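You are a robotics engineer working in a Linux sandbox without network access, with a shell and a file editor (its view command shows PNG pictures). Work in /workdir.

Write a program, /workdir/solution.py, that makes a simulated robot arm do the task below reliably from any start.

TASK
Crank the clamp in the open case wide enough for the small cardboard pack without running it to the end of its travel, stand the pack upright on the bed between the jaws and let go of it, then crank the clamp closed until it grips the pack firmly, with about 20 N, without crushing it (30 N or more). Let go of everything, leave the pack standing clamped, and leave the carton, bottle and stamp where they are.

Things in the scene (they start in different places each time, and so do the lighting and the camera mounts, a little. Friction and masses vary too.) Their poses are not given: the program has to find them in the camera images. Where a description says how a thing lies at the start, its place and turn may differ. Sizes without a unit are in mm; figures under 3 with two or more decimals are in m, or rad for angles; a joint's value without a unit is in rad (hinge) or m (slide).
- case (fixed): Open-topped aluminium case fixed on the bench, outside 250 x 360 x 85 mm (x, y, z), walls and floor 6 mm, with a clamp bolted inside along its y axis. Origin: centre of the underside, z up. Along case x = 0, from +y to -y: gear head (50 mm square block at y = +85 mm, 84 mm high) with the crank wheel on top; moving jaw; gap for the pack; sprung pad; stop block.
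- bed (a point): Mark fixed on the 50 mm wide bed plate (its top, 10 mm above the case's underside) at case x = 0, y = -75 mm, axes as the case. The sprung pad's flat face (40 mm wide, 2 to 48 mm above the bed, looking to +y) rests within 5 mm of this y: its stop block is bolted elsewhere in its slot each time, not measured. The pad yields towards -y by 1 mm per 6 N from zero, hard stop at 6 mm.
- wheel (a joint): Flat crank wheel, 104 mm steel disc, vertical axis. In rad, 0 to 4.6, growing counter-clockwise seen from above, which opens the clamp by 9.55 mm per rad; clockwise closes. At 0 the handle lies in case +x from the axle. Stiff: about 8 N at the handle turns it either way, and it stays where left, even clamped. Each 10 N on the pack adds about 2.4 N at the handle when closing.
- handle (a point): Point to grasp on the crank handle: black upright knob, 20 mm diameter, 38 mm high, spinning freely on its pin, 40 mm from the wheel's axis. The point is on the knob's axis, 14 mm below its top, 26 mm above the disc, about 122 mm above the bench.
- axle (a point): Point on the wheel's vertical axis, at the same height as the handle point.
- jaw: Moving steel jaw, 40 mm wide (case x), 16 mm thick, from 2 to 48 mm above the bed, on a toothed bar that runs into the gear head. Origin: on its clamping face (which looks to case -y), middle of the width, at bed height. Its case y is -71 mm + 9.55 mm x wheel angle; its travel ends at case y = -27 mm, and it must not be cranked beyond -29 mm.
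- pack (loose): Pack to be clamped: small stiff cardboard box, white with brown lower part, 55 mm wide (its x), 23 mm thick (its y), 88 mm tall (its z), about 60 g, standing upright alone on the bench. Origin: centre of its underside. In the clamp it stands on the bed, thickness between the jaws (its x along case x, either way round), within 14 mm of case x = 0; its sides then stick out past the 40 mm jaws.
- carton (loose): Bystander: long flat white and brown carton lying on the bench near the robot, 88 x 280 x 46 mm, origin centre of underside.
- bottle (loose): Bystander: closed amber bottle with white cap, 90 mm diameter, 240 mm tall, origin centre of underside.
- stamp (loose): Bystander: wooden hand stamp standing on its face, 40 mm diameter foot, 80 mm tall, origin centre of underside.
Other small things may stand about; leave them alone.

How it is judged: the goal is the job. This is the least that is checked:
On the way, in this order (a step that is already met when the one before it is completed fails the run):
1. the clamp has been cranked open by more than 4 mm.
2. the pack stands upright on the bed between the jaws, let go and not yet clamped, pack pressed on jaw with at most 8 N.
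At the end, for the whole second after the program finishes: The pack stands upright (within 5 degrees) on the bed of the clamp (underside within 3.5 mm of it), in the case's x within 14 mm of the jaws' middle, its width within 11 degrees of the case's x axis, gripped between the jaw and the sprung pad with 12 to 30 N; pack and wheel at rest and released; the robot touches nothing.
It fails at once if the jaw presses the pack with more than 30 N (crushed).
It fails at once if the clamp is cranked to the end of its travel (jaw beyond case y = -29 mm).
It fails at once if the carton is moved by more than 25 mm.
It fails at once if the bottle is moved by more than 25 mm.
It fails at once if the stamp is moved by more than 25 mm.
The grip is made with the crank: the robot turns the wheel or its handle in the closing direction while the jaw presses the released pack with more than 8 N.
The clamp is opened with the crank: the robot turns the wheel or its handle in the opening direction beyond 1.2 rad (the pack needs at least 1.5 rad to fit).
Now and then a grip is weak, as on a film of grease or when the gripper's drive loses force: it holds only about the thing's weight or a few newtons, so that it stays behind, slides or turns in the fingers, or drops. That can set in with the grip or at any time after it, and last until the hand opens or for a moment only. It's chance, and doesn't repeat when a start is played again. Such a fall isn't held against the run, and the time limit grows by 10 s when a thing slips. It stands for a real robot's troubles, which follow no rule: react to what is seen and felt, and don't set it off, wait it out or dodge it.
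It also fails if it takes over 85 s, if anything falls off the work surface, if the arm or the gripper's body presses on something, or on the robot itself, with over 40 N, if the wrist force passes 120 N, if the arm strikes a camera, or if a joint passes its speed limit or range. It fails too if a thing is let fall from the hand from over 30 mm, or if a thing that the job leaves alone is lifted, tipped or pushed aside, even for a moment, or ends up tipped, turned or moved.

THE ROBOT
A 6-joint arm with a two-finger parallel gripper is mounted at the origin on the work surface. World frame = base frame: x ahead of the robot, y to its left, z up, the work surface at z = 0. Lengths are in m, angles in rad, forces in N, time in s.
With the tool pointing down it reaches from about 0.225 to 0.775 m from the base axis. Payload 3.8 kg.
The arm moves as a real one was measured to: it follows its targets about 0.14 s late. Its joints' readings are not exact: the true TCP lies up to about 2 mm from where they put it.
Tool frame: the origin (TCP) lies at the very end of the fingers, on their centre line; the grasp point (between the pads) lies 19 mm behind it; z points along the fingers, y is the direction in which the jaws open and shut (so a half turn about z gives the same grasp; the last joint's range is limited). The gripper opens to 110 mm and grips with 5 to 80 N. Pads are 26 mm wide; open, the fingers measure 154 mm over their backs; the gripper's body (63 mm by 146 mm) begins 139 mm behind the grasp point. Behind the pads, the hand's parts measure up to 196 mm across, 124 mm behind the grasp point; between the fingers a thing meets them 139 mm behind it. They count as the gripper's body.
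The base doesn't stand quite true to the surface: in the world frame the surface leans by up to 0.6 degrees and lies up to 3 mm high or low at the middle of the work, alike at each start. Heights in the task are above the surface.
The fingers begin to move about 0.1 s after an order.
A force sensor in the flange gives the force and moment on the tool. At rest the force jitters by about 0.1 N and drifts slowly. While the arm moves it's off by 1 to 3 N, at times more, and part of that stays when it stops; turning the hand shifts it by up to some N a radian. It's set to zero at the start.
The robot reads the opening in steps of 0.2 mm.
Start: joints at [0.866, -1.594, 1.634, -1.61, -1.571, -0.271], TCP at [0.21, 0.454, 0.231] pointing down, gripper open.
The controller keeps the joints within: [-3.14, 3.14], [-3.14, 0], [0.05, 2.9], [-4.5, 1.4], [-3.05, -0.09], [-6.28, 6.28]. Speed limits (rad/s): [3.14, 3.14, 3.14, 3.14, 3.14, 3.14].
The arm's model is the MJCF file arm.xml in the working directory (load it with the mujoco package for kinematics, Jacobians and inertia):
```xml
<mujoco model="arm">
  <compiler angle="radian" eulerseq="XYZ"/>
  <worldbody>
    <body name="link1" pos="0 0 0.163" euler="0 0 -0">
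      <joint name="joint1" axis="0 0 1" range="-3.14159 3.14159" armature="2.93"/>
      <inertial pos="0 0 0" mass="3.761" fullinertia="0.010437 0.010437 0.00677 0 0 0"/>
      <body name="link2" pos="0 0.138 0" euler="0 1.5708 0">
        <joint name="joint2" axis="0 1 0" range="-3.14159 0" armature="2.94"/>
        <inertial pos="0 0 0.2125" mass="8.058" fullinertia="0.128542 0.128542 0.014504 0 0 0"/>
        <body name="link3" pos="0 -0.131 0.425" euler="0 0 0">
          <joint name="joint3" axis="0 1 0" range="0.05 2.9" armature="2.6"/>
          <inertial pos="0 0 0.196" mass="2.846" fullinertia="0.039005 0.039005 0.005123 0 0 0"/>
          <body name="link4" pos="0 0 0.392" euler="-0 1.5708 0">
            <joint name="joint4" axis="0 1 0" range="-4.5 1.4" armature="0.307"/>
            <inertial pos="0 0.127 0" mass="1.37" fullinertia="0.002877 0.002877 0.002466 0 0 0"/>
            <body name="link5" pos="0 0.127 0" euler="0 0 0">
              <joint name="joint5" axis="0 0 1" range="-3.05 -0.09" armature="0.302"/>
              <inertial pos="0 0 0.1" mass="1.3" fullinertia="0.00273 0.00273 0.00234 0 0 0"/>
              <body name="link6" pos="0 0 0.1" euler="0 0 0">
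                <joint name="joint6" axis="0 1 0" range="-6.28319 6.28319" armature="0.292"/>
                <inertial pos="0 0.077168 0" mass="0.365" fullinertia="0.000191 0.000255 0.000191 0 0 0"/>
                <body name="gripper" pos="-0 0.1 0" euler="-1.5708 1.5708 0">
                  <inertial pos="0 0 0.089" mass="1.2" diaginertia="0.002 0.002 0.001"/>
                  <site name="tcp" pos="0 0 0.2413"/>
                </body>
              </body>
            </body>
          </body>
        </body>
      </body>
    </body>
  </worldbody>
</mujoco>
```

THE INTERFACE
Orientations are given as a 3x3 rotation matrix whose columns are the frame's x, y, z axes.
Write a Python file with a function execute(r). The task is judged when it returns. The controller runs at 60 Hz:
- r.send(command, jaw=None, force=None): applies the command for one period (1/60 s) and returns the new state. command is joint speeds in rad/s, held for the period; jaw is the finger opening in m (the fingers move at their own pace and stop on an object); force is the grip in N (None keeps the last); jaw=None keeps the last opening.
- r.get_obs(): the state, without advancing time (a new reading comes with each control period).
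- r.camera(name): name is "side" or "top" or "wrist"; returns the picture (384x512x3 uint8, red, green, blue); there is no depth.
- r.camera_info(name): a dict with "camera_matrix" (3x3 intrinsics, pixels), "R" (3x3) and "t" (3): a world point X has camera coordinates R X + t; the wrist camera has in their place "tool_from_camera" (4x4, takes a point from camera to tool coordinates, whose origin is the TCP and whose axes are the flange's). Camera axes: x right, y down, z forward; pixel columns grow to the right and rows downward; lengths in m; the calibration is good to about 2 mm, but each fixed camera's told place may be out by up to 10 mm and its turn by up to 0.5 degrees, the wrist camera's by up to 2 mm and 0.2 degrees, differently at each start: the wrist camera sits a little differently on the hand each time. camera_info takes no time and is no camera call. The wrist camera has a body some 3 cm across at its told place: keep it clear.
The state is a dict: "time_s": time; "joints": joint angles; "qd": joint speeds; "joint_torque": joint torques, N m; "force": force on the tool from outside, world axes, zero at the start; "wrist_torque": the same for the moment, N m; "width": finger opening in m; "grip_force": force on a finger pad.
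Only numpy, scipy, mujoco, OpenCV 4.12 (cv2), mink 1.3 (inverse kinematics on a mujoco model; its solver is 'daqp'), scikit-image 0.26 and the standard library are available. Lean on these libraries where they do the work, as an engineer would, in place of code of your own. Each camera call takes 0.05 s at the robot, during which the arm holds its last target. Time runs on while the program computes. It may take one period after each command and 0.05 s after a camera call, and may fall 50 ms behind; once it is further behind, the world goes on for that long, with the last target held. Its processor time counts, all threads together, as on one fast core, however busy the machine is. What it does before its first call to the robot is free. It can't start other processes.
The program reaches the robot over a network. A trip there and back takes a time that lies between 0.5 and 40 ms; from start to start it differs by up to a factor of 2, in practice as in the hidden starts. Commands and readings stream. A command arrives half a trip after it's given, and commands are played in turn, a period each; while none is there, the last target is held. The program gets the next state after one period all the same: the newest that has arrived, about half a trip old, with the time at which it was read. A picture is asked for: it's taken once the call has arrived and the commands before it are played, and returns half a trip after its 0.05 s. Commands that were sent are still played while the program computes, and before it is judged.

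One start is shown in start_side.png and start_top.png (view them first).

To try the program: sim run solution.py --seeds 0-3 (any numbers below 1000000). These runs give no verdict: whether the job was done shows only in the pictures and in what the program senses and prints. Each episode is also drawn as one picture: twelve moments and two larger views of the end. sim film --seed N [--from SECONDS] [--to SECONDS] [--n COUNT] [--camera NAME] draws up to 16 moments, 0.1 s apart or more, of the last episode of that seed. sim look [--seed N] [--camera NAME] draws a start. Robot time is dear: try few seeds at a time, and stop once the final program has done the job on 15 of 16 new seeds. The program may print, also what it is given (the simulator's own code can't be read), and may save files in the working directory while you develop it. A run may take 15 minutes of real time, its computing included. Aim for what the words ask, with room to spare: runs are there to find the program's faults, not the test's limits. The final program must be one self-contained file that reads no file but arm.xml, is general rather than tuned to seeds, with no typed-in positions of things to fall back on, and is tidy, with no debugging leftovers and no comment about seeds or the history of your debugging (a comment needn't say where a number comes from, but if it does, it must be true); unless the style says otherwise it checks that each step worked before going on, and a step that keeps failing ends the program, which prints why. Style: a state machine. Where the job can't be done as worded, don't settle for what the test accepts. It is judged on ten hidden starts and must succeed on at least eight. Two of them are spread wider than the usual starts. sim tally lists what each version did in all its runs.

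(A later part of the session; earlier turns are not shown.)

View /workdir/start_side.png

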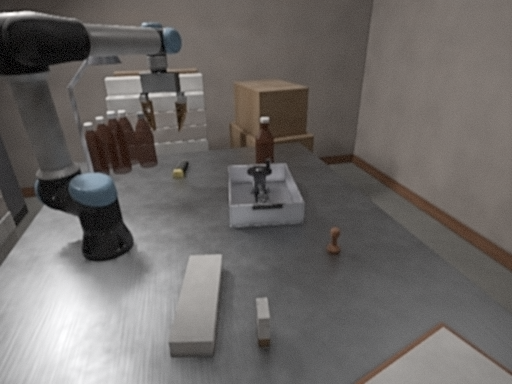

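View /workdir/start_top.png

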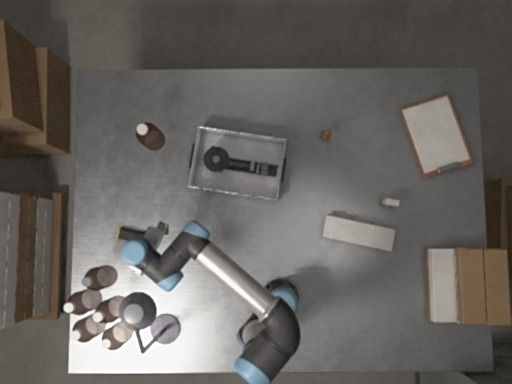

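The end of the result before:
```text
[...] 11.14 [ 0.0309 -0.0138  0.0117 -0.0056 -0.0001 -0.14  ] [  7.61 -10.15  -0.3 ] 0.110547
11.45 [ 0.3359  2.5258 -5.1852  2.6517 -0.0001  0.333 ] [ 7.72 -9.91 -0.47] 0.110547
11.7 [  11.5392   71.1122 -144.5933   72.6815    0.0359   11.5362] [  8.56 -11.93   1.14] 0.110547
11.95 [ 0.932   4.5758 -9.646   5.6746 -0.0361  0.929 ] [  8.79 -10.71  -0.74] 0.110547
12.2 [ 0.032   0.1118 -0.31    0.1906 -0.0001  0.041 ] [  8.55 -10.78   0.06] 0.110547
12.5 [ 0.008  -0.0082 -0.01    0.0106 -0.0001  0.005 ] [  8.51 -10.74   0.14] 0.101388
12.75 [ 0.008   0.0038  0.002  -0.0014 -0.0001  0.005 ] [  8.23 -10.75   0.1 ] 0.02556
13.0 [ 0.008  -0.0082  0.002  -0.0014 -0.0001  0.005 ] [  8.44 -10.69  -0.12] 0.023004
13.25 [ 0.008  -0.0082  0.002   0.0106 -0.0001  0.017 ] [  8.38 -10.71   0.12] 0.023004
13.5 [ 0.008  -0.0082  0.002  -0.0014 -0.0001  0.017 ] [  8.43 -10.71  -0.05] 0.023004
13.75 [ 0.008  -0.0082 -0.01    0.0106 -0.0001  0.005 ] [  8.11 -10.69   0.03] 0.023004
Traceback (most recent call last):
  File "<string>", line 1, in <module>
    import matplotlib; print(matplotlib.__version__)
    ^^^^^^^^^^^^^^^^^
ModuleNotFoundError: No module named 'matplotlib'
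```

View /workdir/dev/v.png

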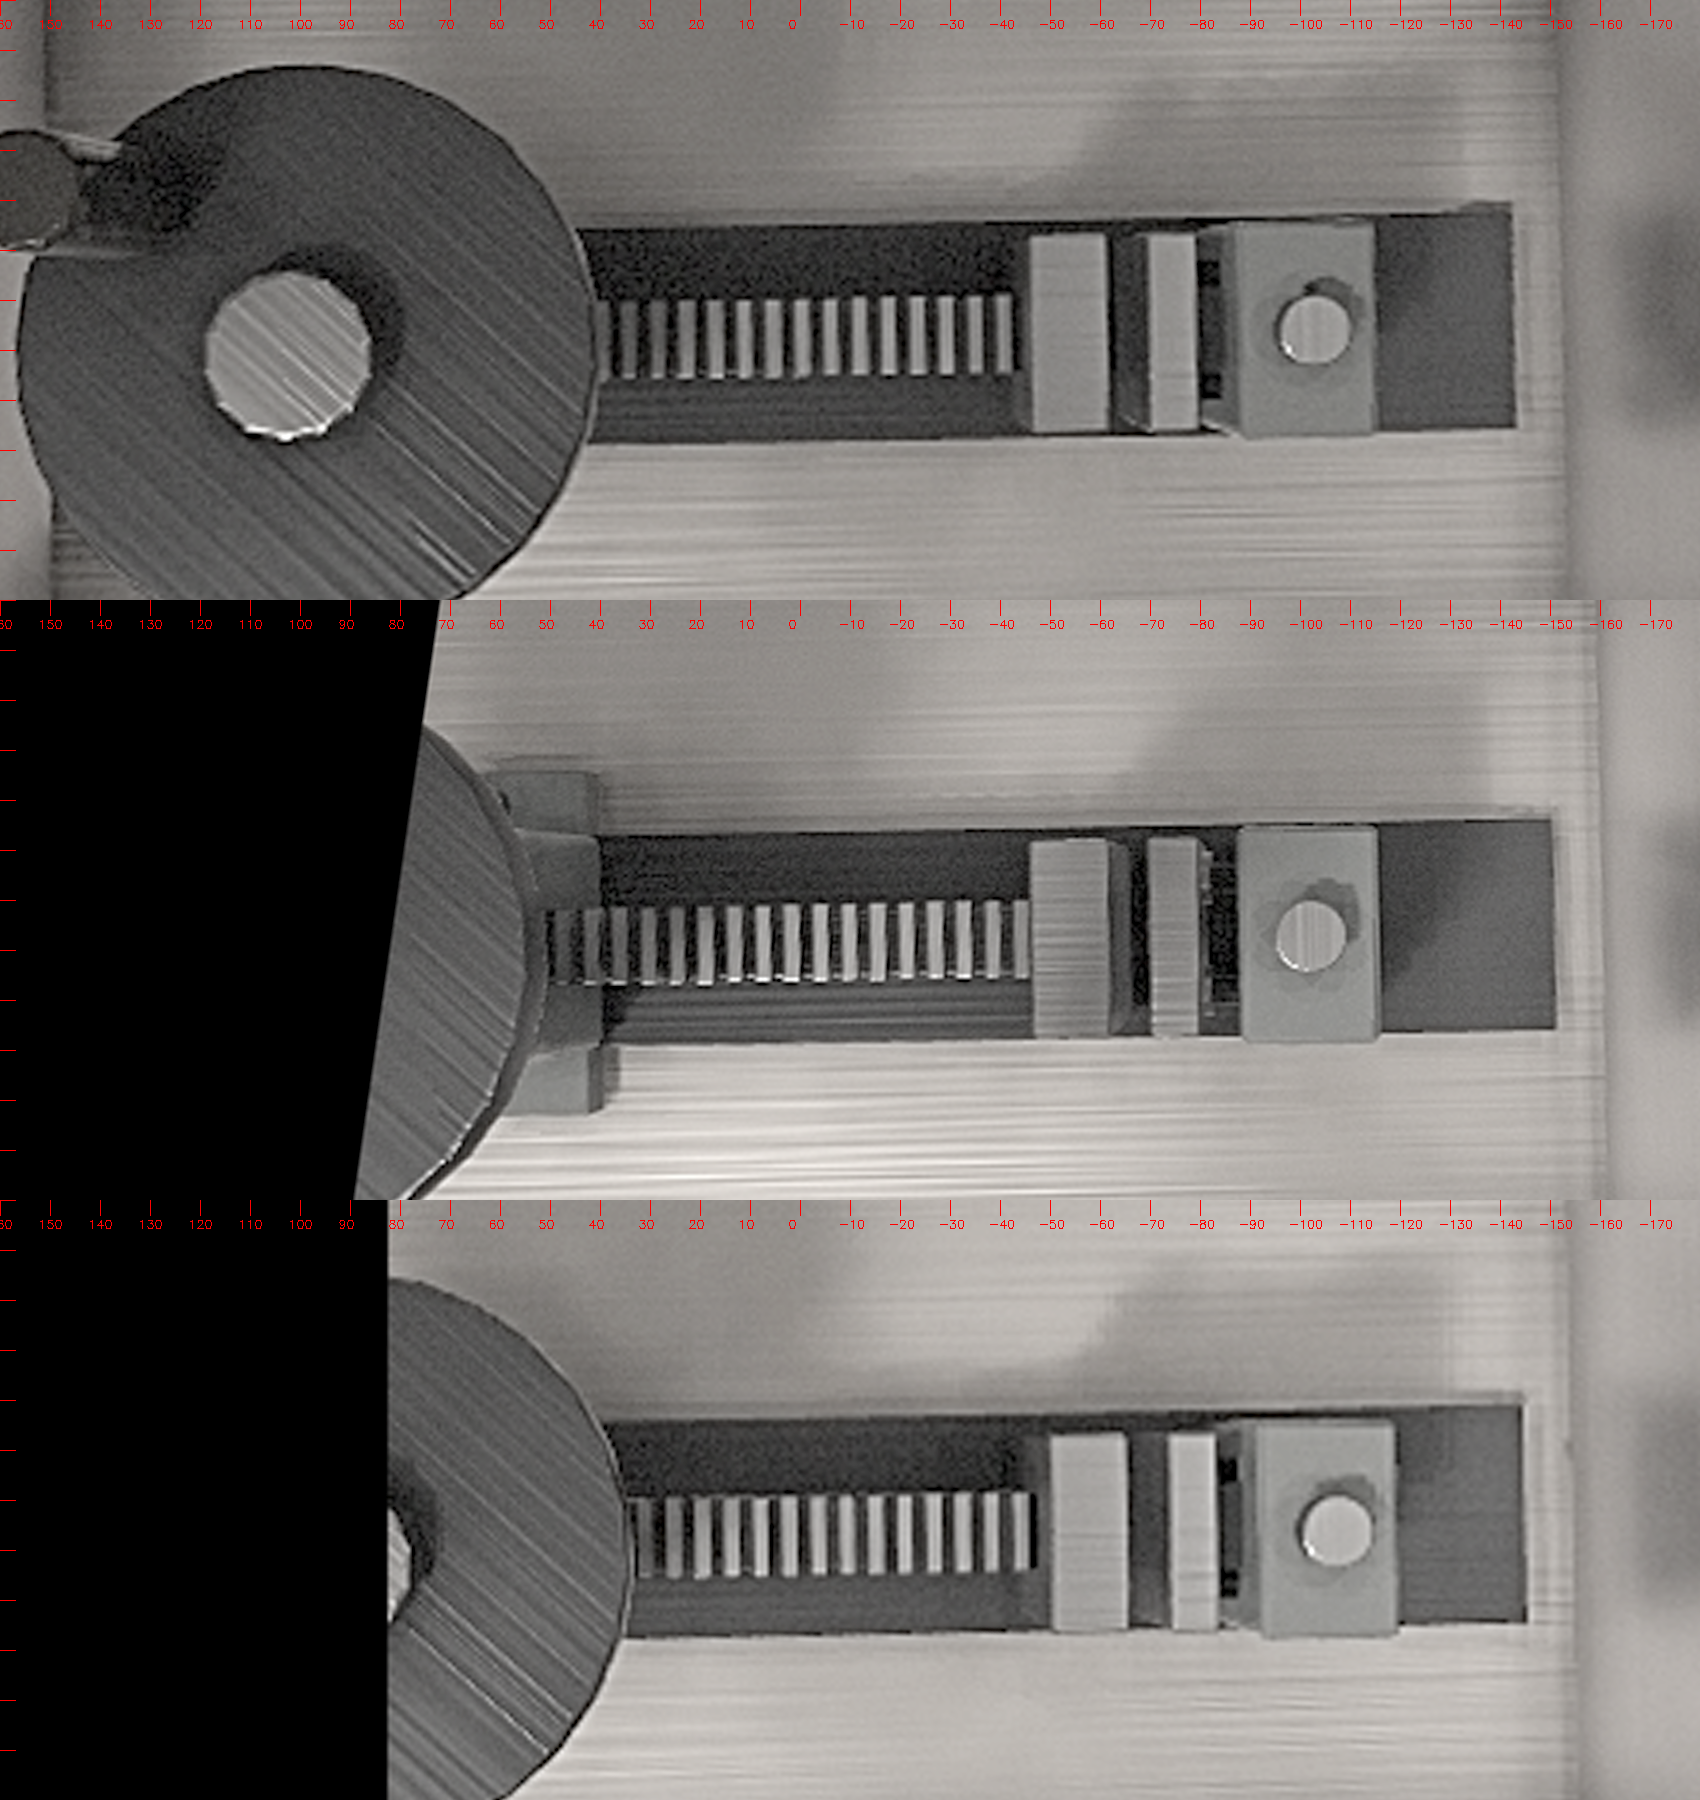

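```bash
cd /workdir; cat > dev/zoom.py <<'E'
import pickle,cv2,numpy as np
D=pickle.load(open('dev/data/p1.pkl','rb'))
S=D['shots']
a=cv2.resize(S[5][1][180:280,100:350,::-1],None,fx=6,fy=6,interpolation=cv2.INTER_CUBIC)
b=cv2.resize(S[0][1][0:60,400:512,::-1],(750,400),interpolation=cv2.INTER_CUBIC)
c=cv2.resize(S[4][1][304:384,362:512,::-1],(750,400),interpolation=cv2.INTER_CUBIC)
cv2.imwrite('dev/v.png',np.vstack([a,np.hstack([b,c])]))
ims=[cv2.resize(cv2.imread(f'dev/looks/side_{s}.png')[200:320,240:400],None,fx=2,fy=2,interpolation=cv2.INTER_CUBIC) for s in range(24)]
cv2.imwrite('dev/v2.png',np.vstack([np.hstack(ims[i*6:i*6+6]) for i in range(4)]))
E
python dev/zoom.py
```

View /workdir/dev/v.png

View /workdir/dev/v2.png

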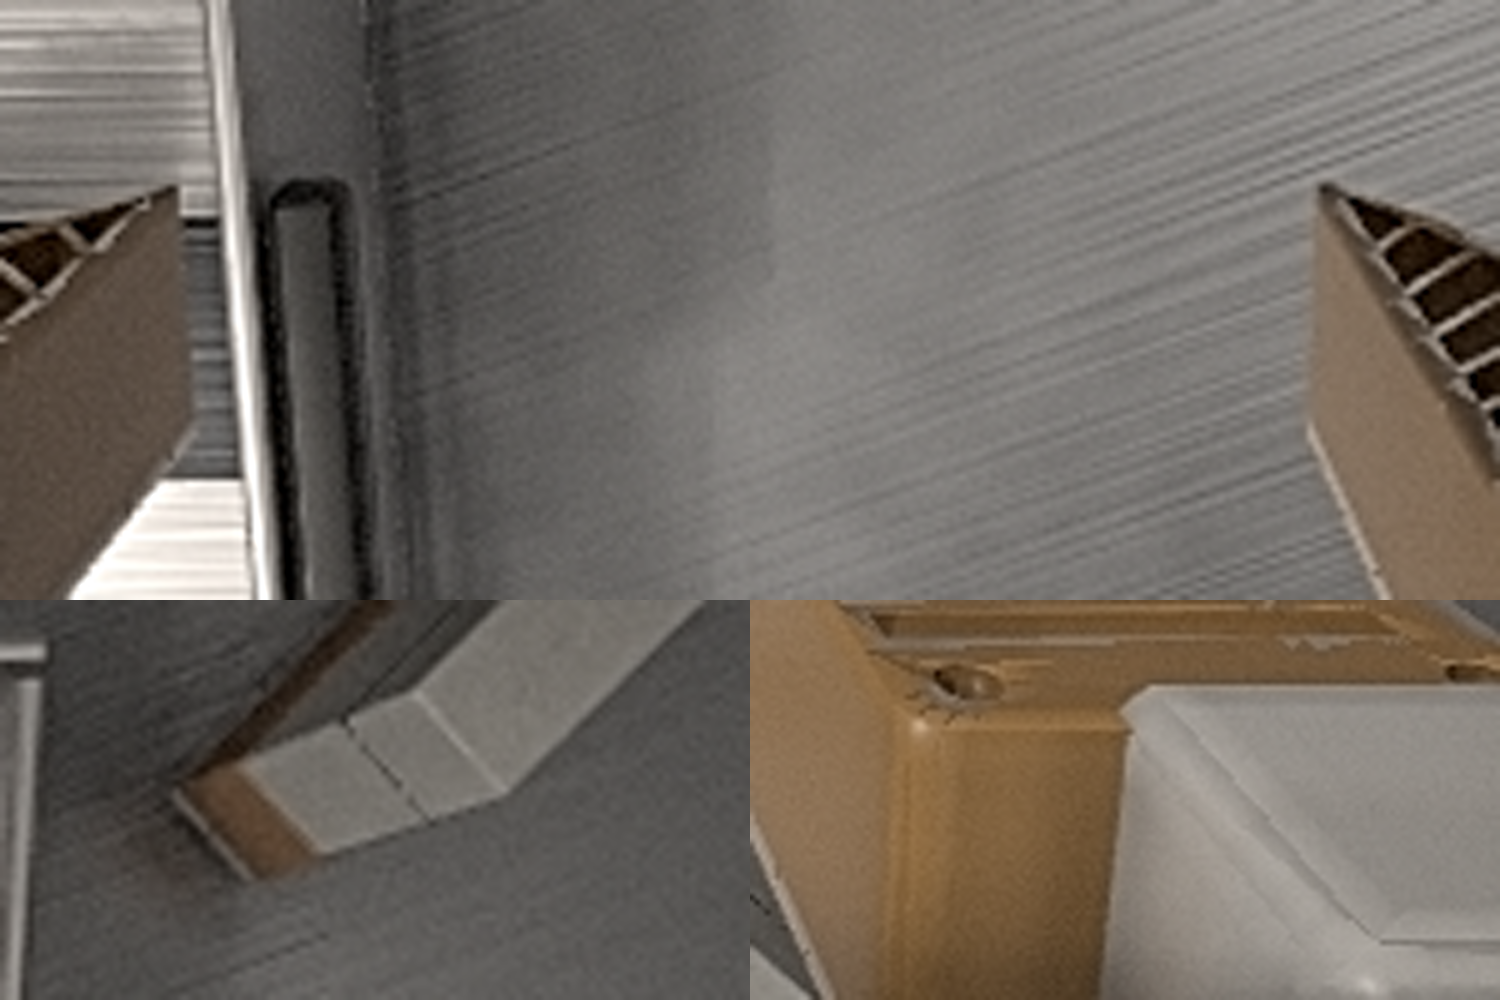

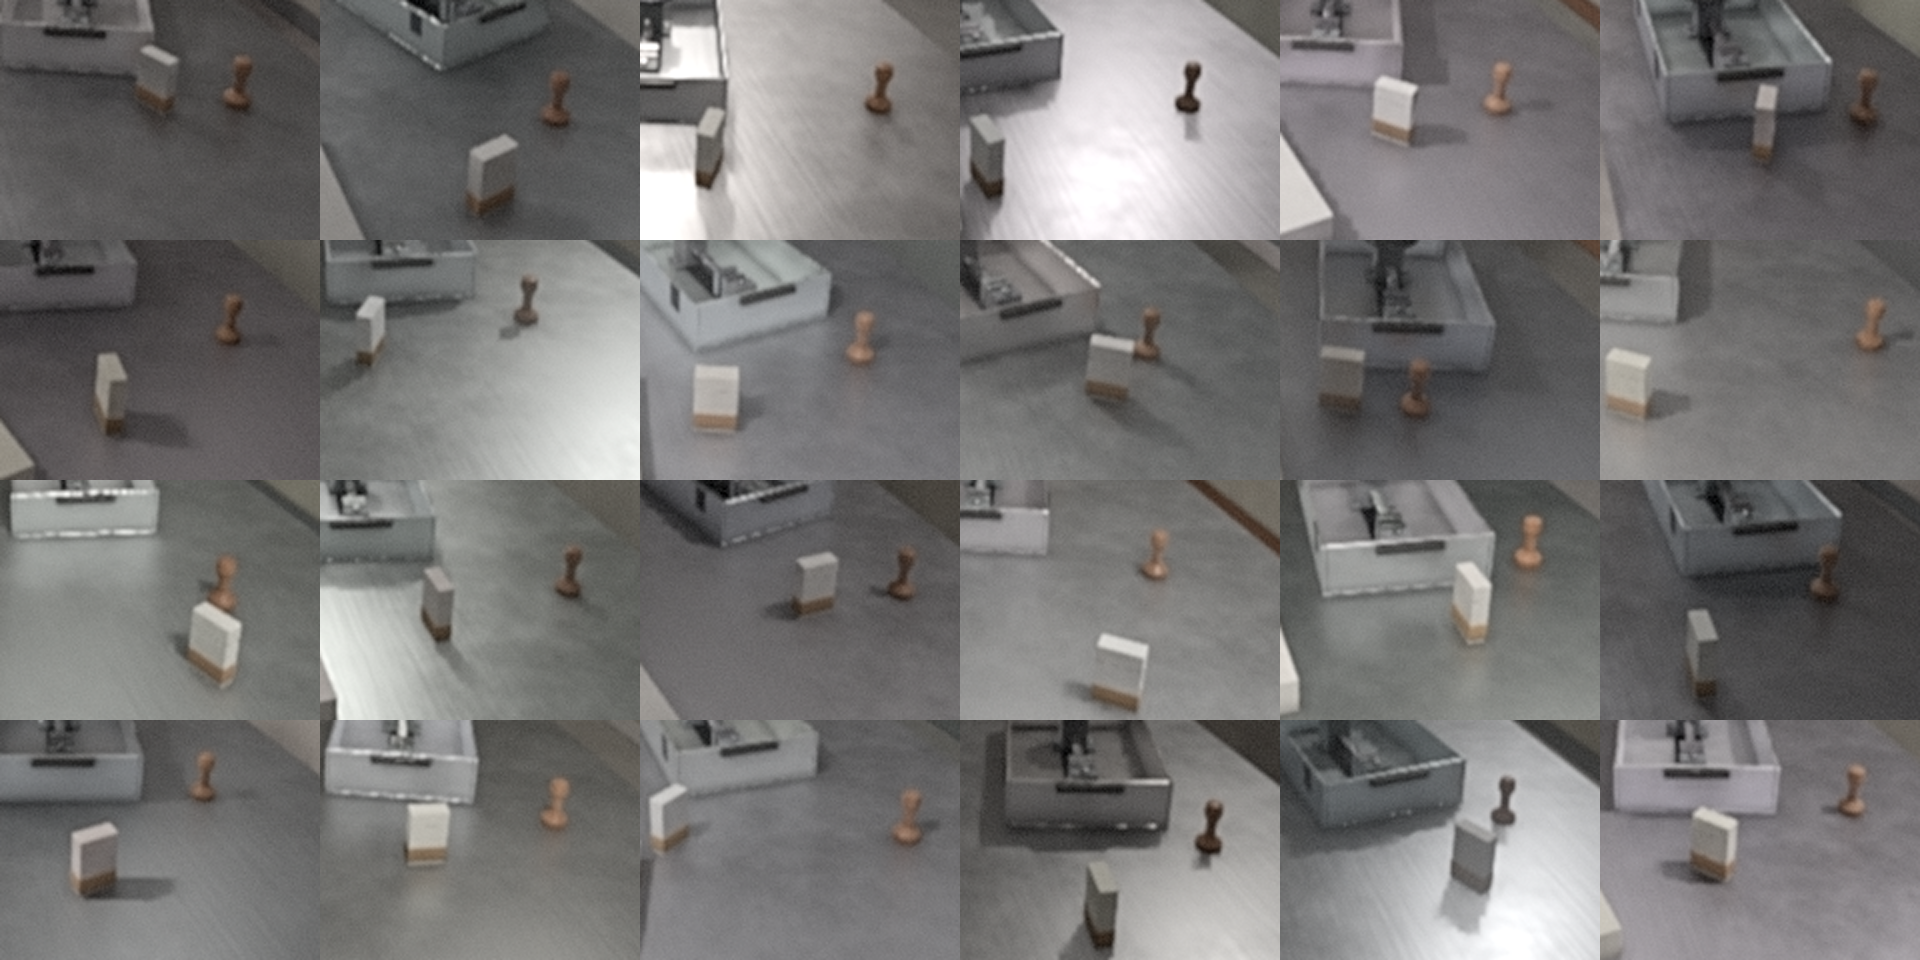

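```bash
cd /workdir; cat > dev/lib.py <<'E'
import cv2
import mink
import mujoco
import numpy as np
from scipy.ndimage import gaussian_filter1d, maximum_filter
from scipy.optimize import least_squares
from scipy.spatial.transform import Rotation

cv2.setNumThreads(1)
UP = np.array([0.0, 0.0, 1.0])
REACH = (0.2, 0.82)
AXLE_Y=0.085; DISC_R=0.052; DISC_Z=0.096; BED_Z=0.01; BED_HALF=0.025; CASE=np.array([.25,.36,.085])

def rot_z(a):
    c, s = np.cos(a), np.sin(a)
    return np.array([[c, -s, 0], [s, c, 0], [0, 0, 1.0]])

def radial(a):
    a = np.asarray(a, float)
    return np.stack([np.cos(a), np.sin(a), np.zeros_like(a)], -1)

class View:
    def __init__(self, rgb, K, R, eye):
        self.K, self.R, self.eye = K, R, eye
        self.log = np.log(rgb.astype(np.float32) + 12)
        self.grey = cv2.GaussianBlur(self.log.mean(2), (0, 0), 0.7)

    def project(self, points):
        h = (points - self.eye) @ (self.K @ self.R).T
        return h[..., :2] / h[..., 2:]

    def sample(self, pixels, image=None):
        image = self.grey if image is None else image
        flat = pixels.reshape(-1, 2).astype(np.float32)
        n = len(flat)
        flat = np.pad(flat, ((0, -n % 1024), (0, 0))).reshape(-1, 1024, 2)
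        out = cv2.remap(image, flat, None, cv2.INTER_LINEAR, borderMode=cv2.BORDER_REPLICATE)
        return out.reshape(-1, *image.shape[2:])[:n].reshape(pixels.shape[:-1] + image.shape[2:])

    def at(self, points):
        return self.sample(self.project(points))

def fixed_view(rgb, info):
    return View(rgb, info['camera_matrix'], info['R'], -info['R'].T @ info['t'])

def grid(centre, half, step):
    t = np.arange(-half, half + step / 2, step)
    x, y = np.meshgrid(t, t, indexing='ij')
    return np.stack([x, y, np.zeros_like(x)], -1) + centre

def peaks(score, count, size):
    found = np.argwhere(score == maximum_filter(score, size))
    return [tuple(i) for i in found[np.argsort(-score[tuple(found.T)])[:count]]]

def in_reach(points):
    d = np.linalg.norm(points[..., :2], axis=-1)
    return (d > REACH[0]) & (d < REACH[1])

def spot_case(top):
    cells = grid(DISC_Z * UP, REACH[1], 0.005)
    flat = top.at(cells)
    contrast = []
    for d in radial(np.arange(12) * np.pi / 6):
        inner, outer = (np.roll(flat, np.rint(-d[:2] * r / 0.005).astype(int), (0, 1)) for r in (0.04, 0.064))
        contrast.append(np.tanh((outer - inner) / 0.3))
    disc = np.mean(contrast, 0) * in_reach(cells)
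    ys = np.linspace(-0.05, 0.01, 4).tolist() + [-0.14]
    bed = np.array([[s, y, BED_Z] for s in (-1, 1) for y in ys])
    best = (-np.inf,)
    hx, hy = CASE[:2] / 2 - 0.003
    t = np.linspace(-0.85, 0.85, 8)
    rim = np.array([[[s * hx, u * hy, CASE[2]] for u in t] for s in (-1, 1)] + [[[u * hx, s * hy, CASE[2]] for u in t] for s in (-1, 1)])
    out = np.array([[-1, 0, 0], [1, 0, 0], [0, -1, 0], [0, 1, 0]])[:, None] * 0.007
    yaws = np.radians(np.arange(0, 360, 2))
    turns = np.array([rot_z(a).T for a in yaws])
    for i in peaks(disc, 6, 9):
        axle = cells[i] * [1, 1, 0]
        look = lambda p: top.at((p.reshape(-1, 3) - [0, AXLE_Y, 0]) @ turns + axle).reshape(len(yaws), *p.shape[:-1])
        dark = np.tanh((look(bed * [0.036, 1, 1]) - look(bed * [0.016, 1, 1])) / 0.3).mean(1)
        ridge = np.tanh(np.abs(2 * look(rim) - look(rim + out) - look(rim - out)) / 0.3).mean((1, 2))
        score = disc[i] + dark + ridge
        k = score.argmax()
        best = max(best, (score[k], *(axle - AXLE_Y * turns[k][1])[:2], yaws[k], disc[i],dark[k],ridge[k]))
    return best
E
cat > dev/t_case.py <<'E'
import sys,pickle,time; sys.path.insert(0,'dev')
from lib import *
I=pickle.load(open('dev/data/infos0.pkl','rb'))
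ims=[]
for s in range(24):
    im=cv2.imread(f'dev/looks/top_{s}.png'); v=fixed_view(im[...,::-1],I['top']); t=time.time(); b=spot_case(v); print(s,np.round(b,3),round(time.time()-t,3))
    c=np.array([[x*.125,y*.18,.085] for x,y in [(-1,-1),(1,-1),(1,1),(-1,1)]]+[[0,.085,.096]])@rot_z(b[3]).T+[b[1],b[2],0]
    cv2.polylines(im,[v.project(c).round().astype(np.int32)],False,(0,0,255)); ims.append(im[70:250,150:400])
cv2.imwrite('dev/v.png',np.vstack([np.hstack(ims[i*6:i*6+6]) for i in range(4)]))
E
python dev/t_case.py
```

View /workdir/dev/v.png

```text
0 [2.489 0.596 0.095 5.934 0.915 0.968 0.607] 0.071
1 [2.131 0.661 0.119 0.314 0.75  0.92  0.461] 0.055
2 [ 2.375  0.449 -0.011  5.969  0.91   0.903  0.562] 0.061
3 [2.353 0.448 0.055 0.035 0.864 0.919 0.569] 0.056
4 [2.464 0.506 0.07  5.934 0.948 0.976 0.54 ] 0.054
5 [ 2.279  0.632 -0.013  6.074  0.825  0.98   0.474] 0.056
6 [2.079 0.538 0.156 6.144 0.874 0.793 0.413] 0.054
7 [2.484 0.564 0.083 6.039 0.806 0.948 0.73 ] 0.055
8 [2.495 0.57  0.061 0.175 0.959 0.895 0.641] 0.057
9 [2.167 0.48  0.016 0.175 0.84  0.866 0.461] 0.056
10 [ 2.293  0.639 -0.031  5.969  0.852  0.963  0.478] 0.085
11 [2.311 0.446 0.1   5.934 0.92  0.944 0.447] 0.041
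12 [2.42  0.612 0.158 6.004 0.977 0.923 0.52 ] 0.037
13 [ 1.493 -0.05   0.663  2.164  0.683  0.553  0.257] 0.039
14 [2.256 0.655 0.156 0.175 0.846 0.831 0.58 ] 0.072
15 [2.228 0.521 0.125 5.934 0.864 0.744 0.62 ] 0.036
16 [ 2.349  0.571 -0.05   6.178  0.891  0.964  0.494] 0.036
17 [ 2.329  0.671 -0.02   6.178  0.811  0.949  0.57 ] 0.044
18 [2.359 0.579 0.054 5.969 0.932 0.938 0.489] 0.053
19 [2.288 0.574 0.129 5.969 0.911 0.941 0.435] 0.04
20 [2.309 0.576 0.13  0.07  0.884 0.957 0.468] 0.036
21 [2.141 0.617 0.018 6.004 0.696 0.78  0.665] 0.037
22 [2.297 0.562 0.041 0.14  0.789 0.923 0.585] 0.046
23 [2.471 0.576 0.025 5.934 0.848 0.956 0.667] 0.038
```

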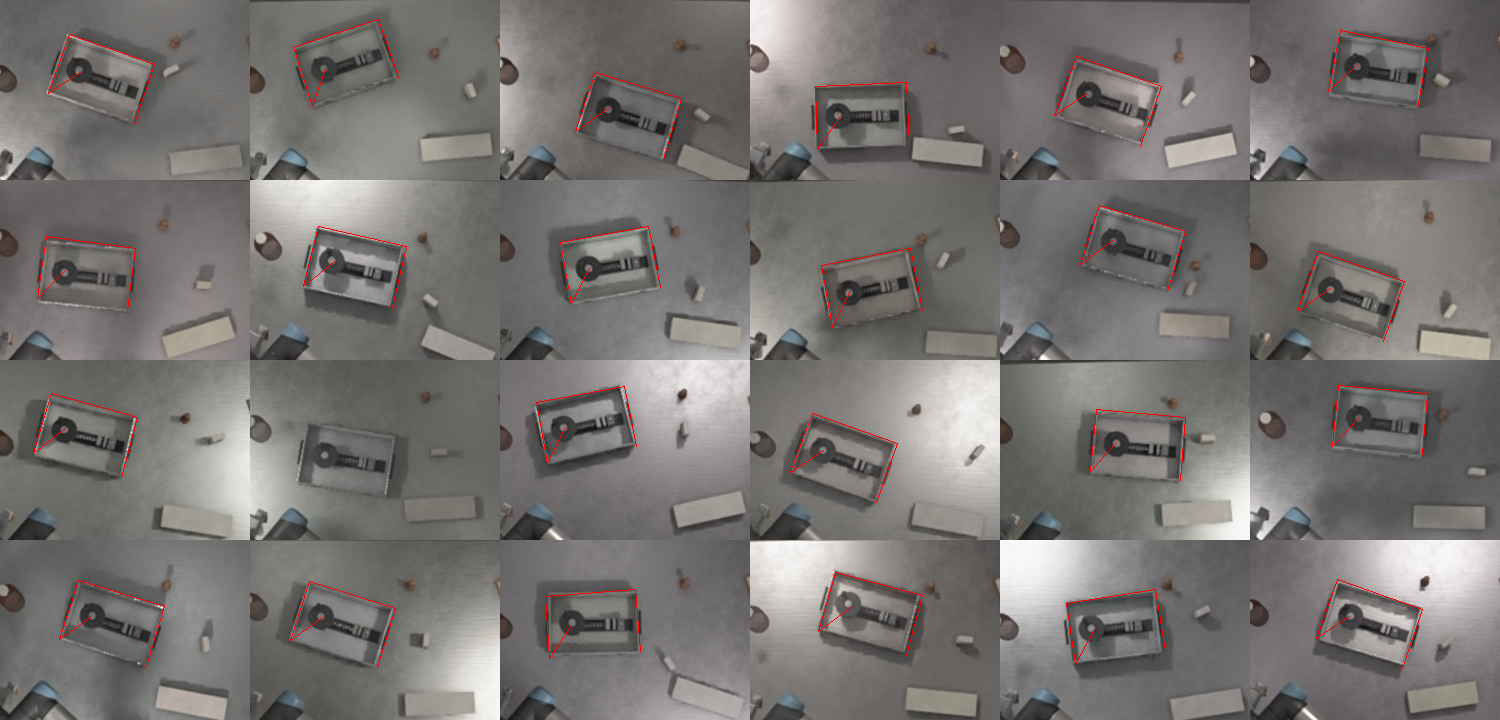

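```bash
cd /workdir; cat > dev/geo.py <<'E'
import sys,pickle,time; sys.path.insert(0,'dev')
from lib import *
np.set_printoptions(precision=2,suppress=True,linewidth=200)
def pieces(points,n=1):
    t=np.linspace(0,1,n+1)[:,None]; P=np.asarray(points,float)
    out=[]
    for a,b in zip(P[:-1],P[1:]):
        q=a+t*(b-a); out.append(np.stack([q[:-1],q[1:]],1))
    return np.concatenate(out)
def ring(c,r,n): return pieces(c+r*radial(np.linspace(0,2*np.pi,n+1)))
def plate(hx,y0,y1,z): return pieces([[-hx,y0,z],[hx,y0,z],[hx,y1,z],[-hx,y1,z],[-hx,y0,z]],3)
def find_edges(v,seg,sign,reach):
    px=v.project(seg); tan=px[:,1]-px[:,0]; n=np.stack([-tan[:,1],tan[:,0]],1); n/=np.linalg.norm(n,axis=1,keepdims=True)+1e-9
    s=np.arange(-reach-.5,reach+.6,.25)
    pts=px[:,0,None,None]+np.linspace(.15,.85,5)[:,None,None]*tan[:,None,None]+s[:,None]*n[:,None,None]
    pr=v.sample(pts).mean(1); g=pr[:,4:]-pr[:,:-4]; g=np.where(sign[:,None]==0,np.abs(g),g*sign[:,None])
    k=g.argmax(1); st=g.max(1); m=px.mean(1)
    ok=(k>0)&(k<g.shape[1]-1)&(st>.02)&(m>3).all(1)&(m<[508,380]).all(1)
    return m+s[2:-2][k,None]*n,n,ok*np.minimum(1,st/.1)
D=pickle.load(open('dev/data/p1.pkl','rb'))
I=D['infos']['wrist'];K=I['camera_matrix'];T=I['tool_from_camera']
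V=[View(im,K,(R@T[:3,:3]).T,p+R@T[:3,3]) for _,im,p,R in D['shots']]
names='x y z yaw th jaw pad blk discR discZ thick hubR hubZ padT blkL blkW blkZ boltY boltR boltZ bedEnd bedZ jawT knobZ axy'.split()
x0=np.array([600,107,0,-320,900,-67,-74,-93,52,96,6,14,104,10,28,22,58,-14,7,66,-160,10,16,136,85.])
x0[:2]=(np.array([.628,.1829,0])+rot_z(-.336)@[-.008,-.085+.006,0])[:2]*1e3
def model(x,v):
    p=dict(zip(names,x/1e3)); R=rot_z(p['yaw']); o=x[:3]/1e3; eye=(v.eye-o)@R
    ax=np.array([0,.085,0])
    d=ring(ax+p['discZ']*UP,p['discR'],32); m=d.mean(1); d[((eye-m)*(m-ax))[:,:2].sum(1)>0,:,2]-=p['thick']
    parts=[(d,1),(ring(ax+p['hubZ']*UP,p['hubR'],12),-1),(ring(ax+.04*radial(p['th'])+p['knobZ']*UP,.01,12),0),
      (plate(.02,p['jaw'],p['jaw']+p['jawT'],.058),-1),(plate(.02,p['pad']-p['padT'],p['pad'],.058),-1),(plate(p['blkW'],p['blk']-p['blkL'],p['blk'],p['blkZ']),0),
      (ring([0,p['blk']+p['boltY'],p['boltZ']],p['boltR'],8),-1),
      (pieces([[.025,-.04,p['bedZ']],[.025,.02,p['bedZ']]],6),1),(pieces([[-.025,.02,p['bedZ']],[-.025,-.04,p['bedZ']]],6),1),
      (pieces([[-.025,-.14,p['bedZ']],[-.025,p['bedEnd'],p['bedZ']],[.025,p['bedEnd'],p['bedZ']],[.025,-.14,p['bedZ']]],2),1)]
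    return np.concatenate([a for a,_ in parts])@R.T+o,np.concatenate([np.full(len(a),s) for a,s in parts])
vs=V[:4]; x=x0.copy()
for reach in (6,4,3,2,2,1.5):
    F=[find_edges(v,*model(x,v),reach) for v in vs]
    def res(y): return np.concatenate([((v.project(model(y,v)[0]).mean(1)-m)*n).sum(1)*w for v,(m,n,w) in zip(vs,F)]+[(y-x0)*(.02 if reach<4 else np.r_[np.zeros(8),np.ones(17)])])
    x=least_squares(res,x,loss='cauchy',f_scale=.5).x
print({k:round(float(a),2) for k,a in zip(names,x)}, np.median(np.abs(res(x))))
out=[]
for i,v in enumerate(vs):
    im=cv2.resize(D['shots'][i][1][:256,:,::-1],None,fx=2,fy=2,interpolation=cv2.INTER_CUBIC)
    for s in v.project(model(x,v)[0]): cv2.circle(im,tuple(((s.mean(0)*2+.5)*16).astype(int)),16,(0,0,255),-1,cv2.LINE_AA,4)
    out.append(im)
cv2.imwrite('dev/v.png',np.vstack([np.hstack(out[:2]),np.hstack(out[2:])]))
E
python dev/geo.py
```

View /workdir/dev/v.png

```text
{'x': 593.01, 'y': 106.91, 'z': -0.4, 'yaw': -320.7, 'th': 817.12, 'jaw': -63.3, 'pad': -71.45, 'blk': -89.5, 'discR': 51.83, 'discZ': 94.25, 'thick': 2.08, 'hubR': 14.7, 'hubZ': 102.97, 'padT': 9.67, 'blkL': 27.85, 'blkW': 22.31, 'blkZ': 56.84, 'boltY': -14.36, 'boltR': 6.9, 'boltZ': 61.04, 'bedEnd': -163.14, 'bedZ': 10.01, 'jawT': 15.33, 'knobZ': 134.35, 'axy': 85.0} 0.15743291228136141
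```

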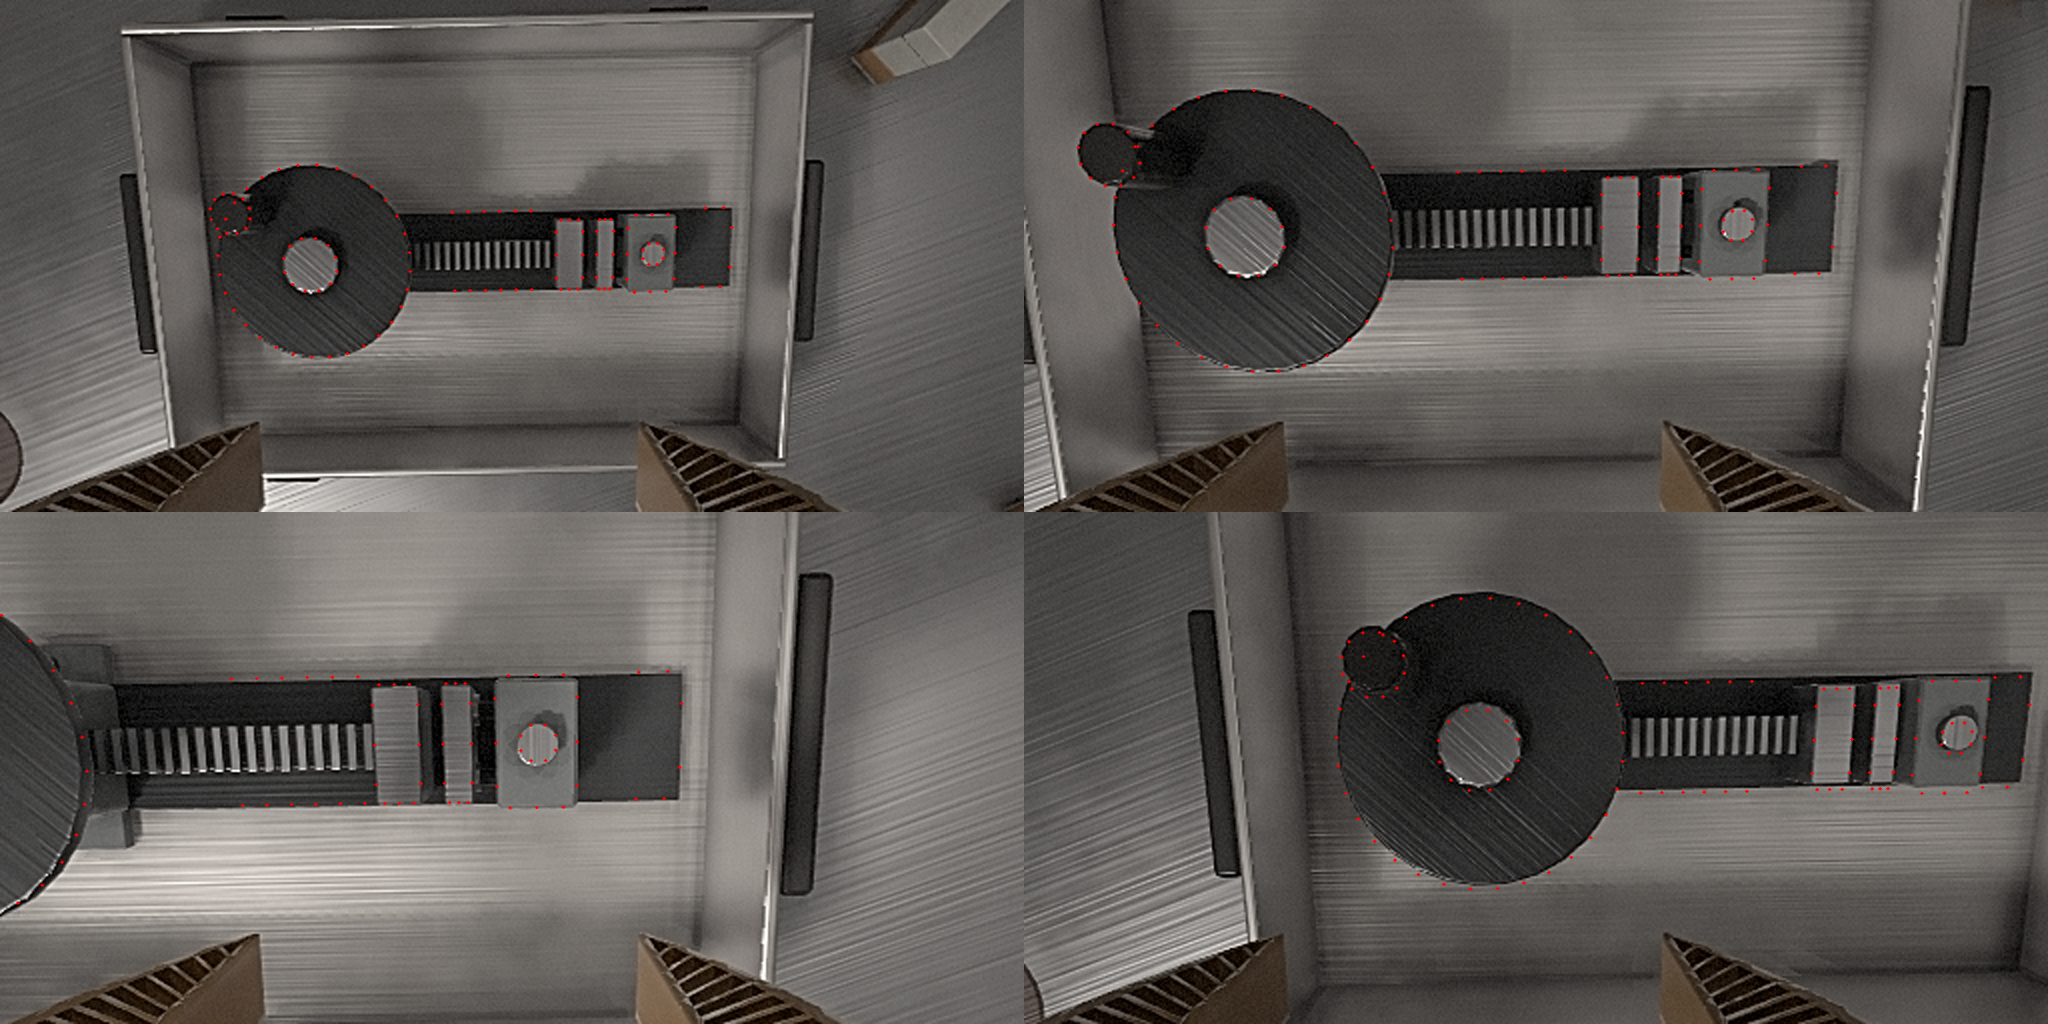

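```bash
cd /workdir; cat >> dev/geo.py <<'E'
xb=x.copy()
for k,a in dict(discZ=96,discR=52,thick=4,hubZ=104,knobZ=136,blkZ=57,boltZ=61).items(): xb[names.index(k)]=a
for free in ([0,1,2,3,4,5,6,7],[0,1,2,3,4,5,6,7,8,9,10,12,20,23]):
 for i in range(5):
    v=V[i]; x=xb.copy()
    if i==4: x[:2]+=(rot_z(-.32)@[0,-4,0])[:2]
    for reach in (4,3,2,2,1.5):
        m,n,w=find_edges(v,*model(x,v),reach)
        def full(y): z=x.copy(); z[free]=y; return z
        def res(y): return np.r_[((v.project(model(full(y),v)[0]).mean(1)-m)*n).sum(1)*w,(y-xb[free])*.05]
        x=full(least_squares(res,x[free],loss='cauchy',f_scale=.5).x)
    print(i,x[free],'gap',round(x[5]-x[6],2),'spring',round(x[6]-x[7],2),np.median(np.abs(res(x[free]))).round(3))
E
python dev/geo.py
```

```text
{'x': 593.01, 'y': 106.91, 'z': -0.4, 'yaw': -320.7, 'th': 817.12, 'jaw': -63.3, 'pad': -71.45, 'blk': -89.5, 'discR': 51.83, 'discZ': 94.25, 'thick': 2.08, 'hubR': 14.7, 'hubZ': 102.97, 'padT': 9.67, 'blkL': 27.85, 'blkW': 22.31, 'blkZ': 56.84, 'boltY': -14.36, 'boltR': 6.9, 'boltZ': 61.04, 'bedEnd': -163.14, 'bedZ': 10.01, 'jawT': 15.33, 'knobZ': 134.35, 'axy': 85.0} 0.15743291228136141
0 [ 592.79  107.15   -2.56 -318.61  815.78  -63.5   -72.09  -90.01] gap 8.58 spring 17.92 0.133
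1 [ 593.35  107.16   -2.62 -317.81  813.02  -63.97  -72.28  -90.43] gap 8.31 spring 18.15 0.244
2 [ 592.06  106.92   -0.76 -317.38  817.12  -62.94  -71.02  -89.26] gap 8.07 spring 18.24 0.027
3 [ 594.68  105.9    -2.63 -318.12  810.96  -63.74  -72.02  -90.42] gap 8.27 spring 18.4 0.226
4 [ 591.84  103.2    -0.89 -318.47  817.12  -63.43  -71.89  -89.91] gap 8.46 spring 18.02 0.063
0 [ 592.77  106.79   -1.2  -319.27  816.72  -63.06  -71.56  -89.38   51.74   95.71    2.75  104.19 -163.02  136.14] gap 8.5 spring 17.82 0.118
1 [ 593.25  106.81   -2.94 -318.2   815.29  -63.63  -71.94  -90.11   52.02   96.57    0.14  105.57 -163.97  136.84] gap 8.31 spring 18.17 0.186
2 [ 592.1   107.53   -0.01 -314.43  817.12  -63.64  -71.68  -89.81   51.35   94.44    5.56  104.   -163.56  136.  ] gap 8.05 spring 18.13 0.018
3 [ 594.7   105.83   -2.85 -318.83  813.65  -63.73  -72.    -90.45   51.67   97.55    4.    106.41 -164.06  136.35] gap 8.27 spring 18.45 0.214
4 [ 592.07  104.57   -1.15 -316.6   817.12  -64.86  -73.32  -91.4    52.94   89.56   -1.59   96.67 -165.49  136.  ] gap 8.46 spring 18.09 0.065
```

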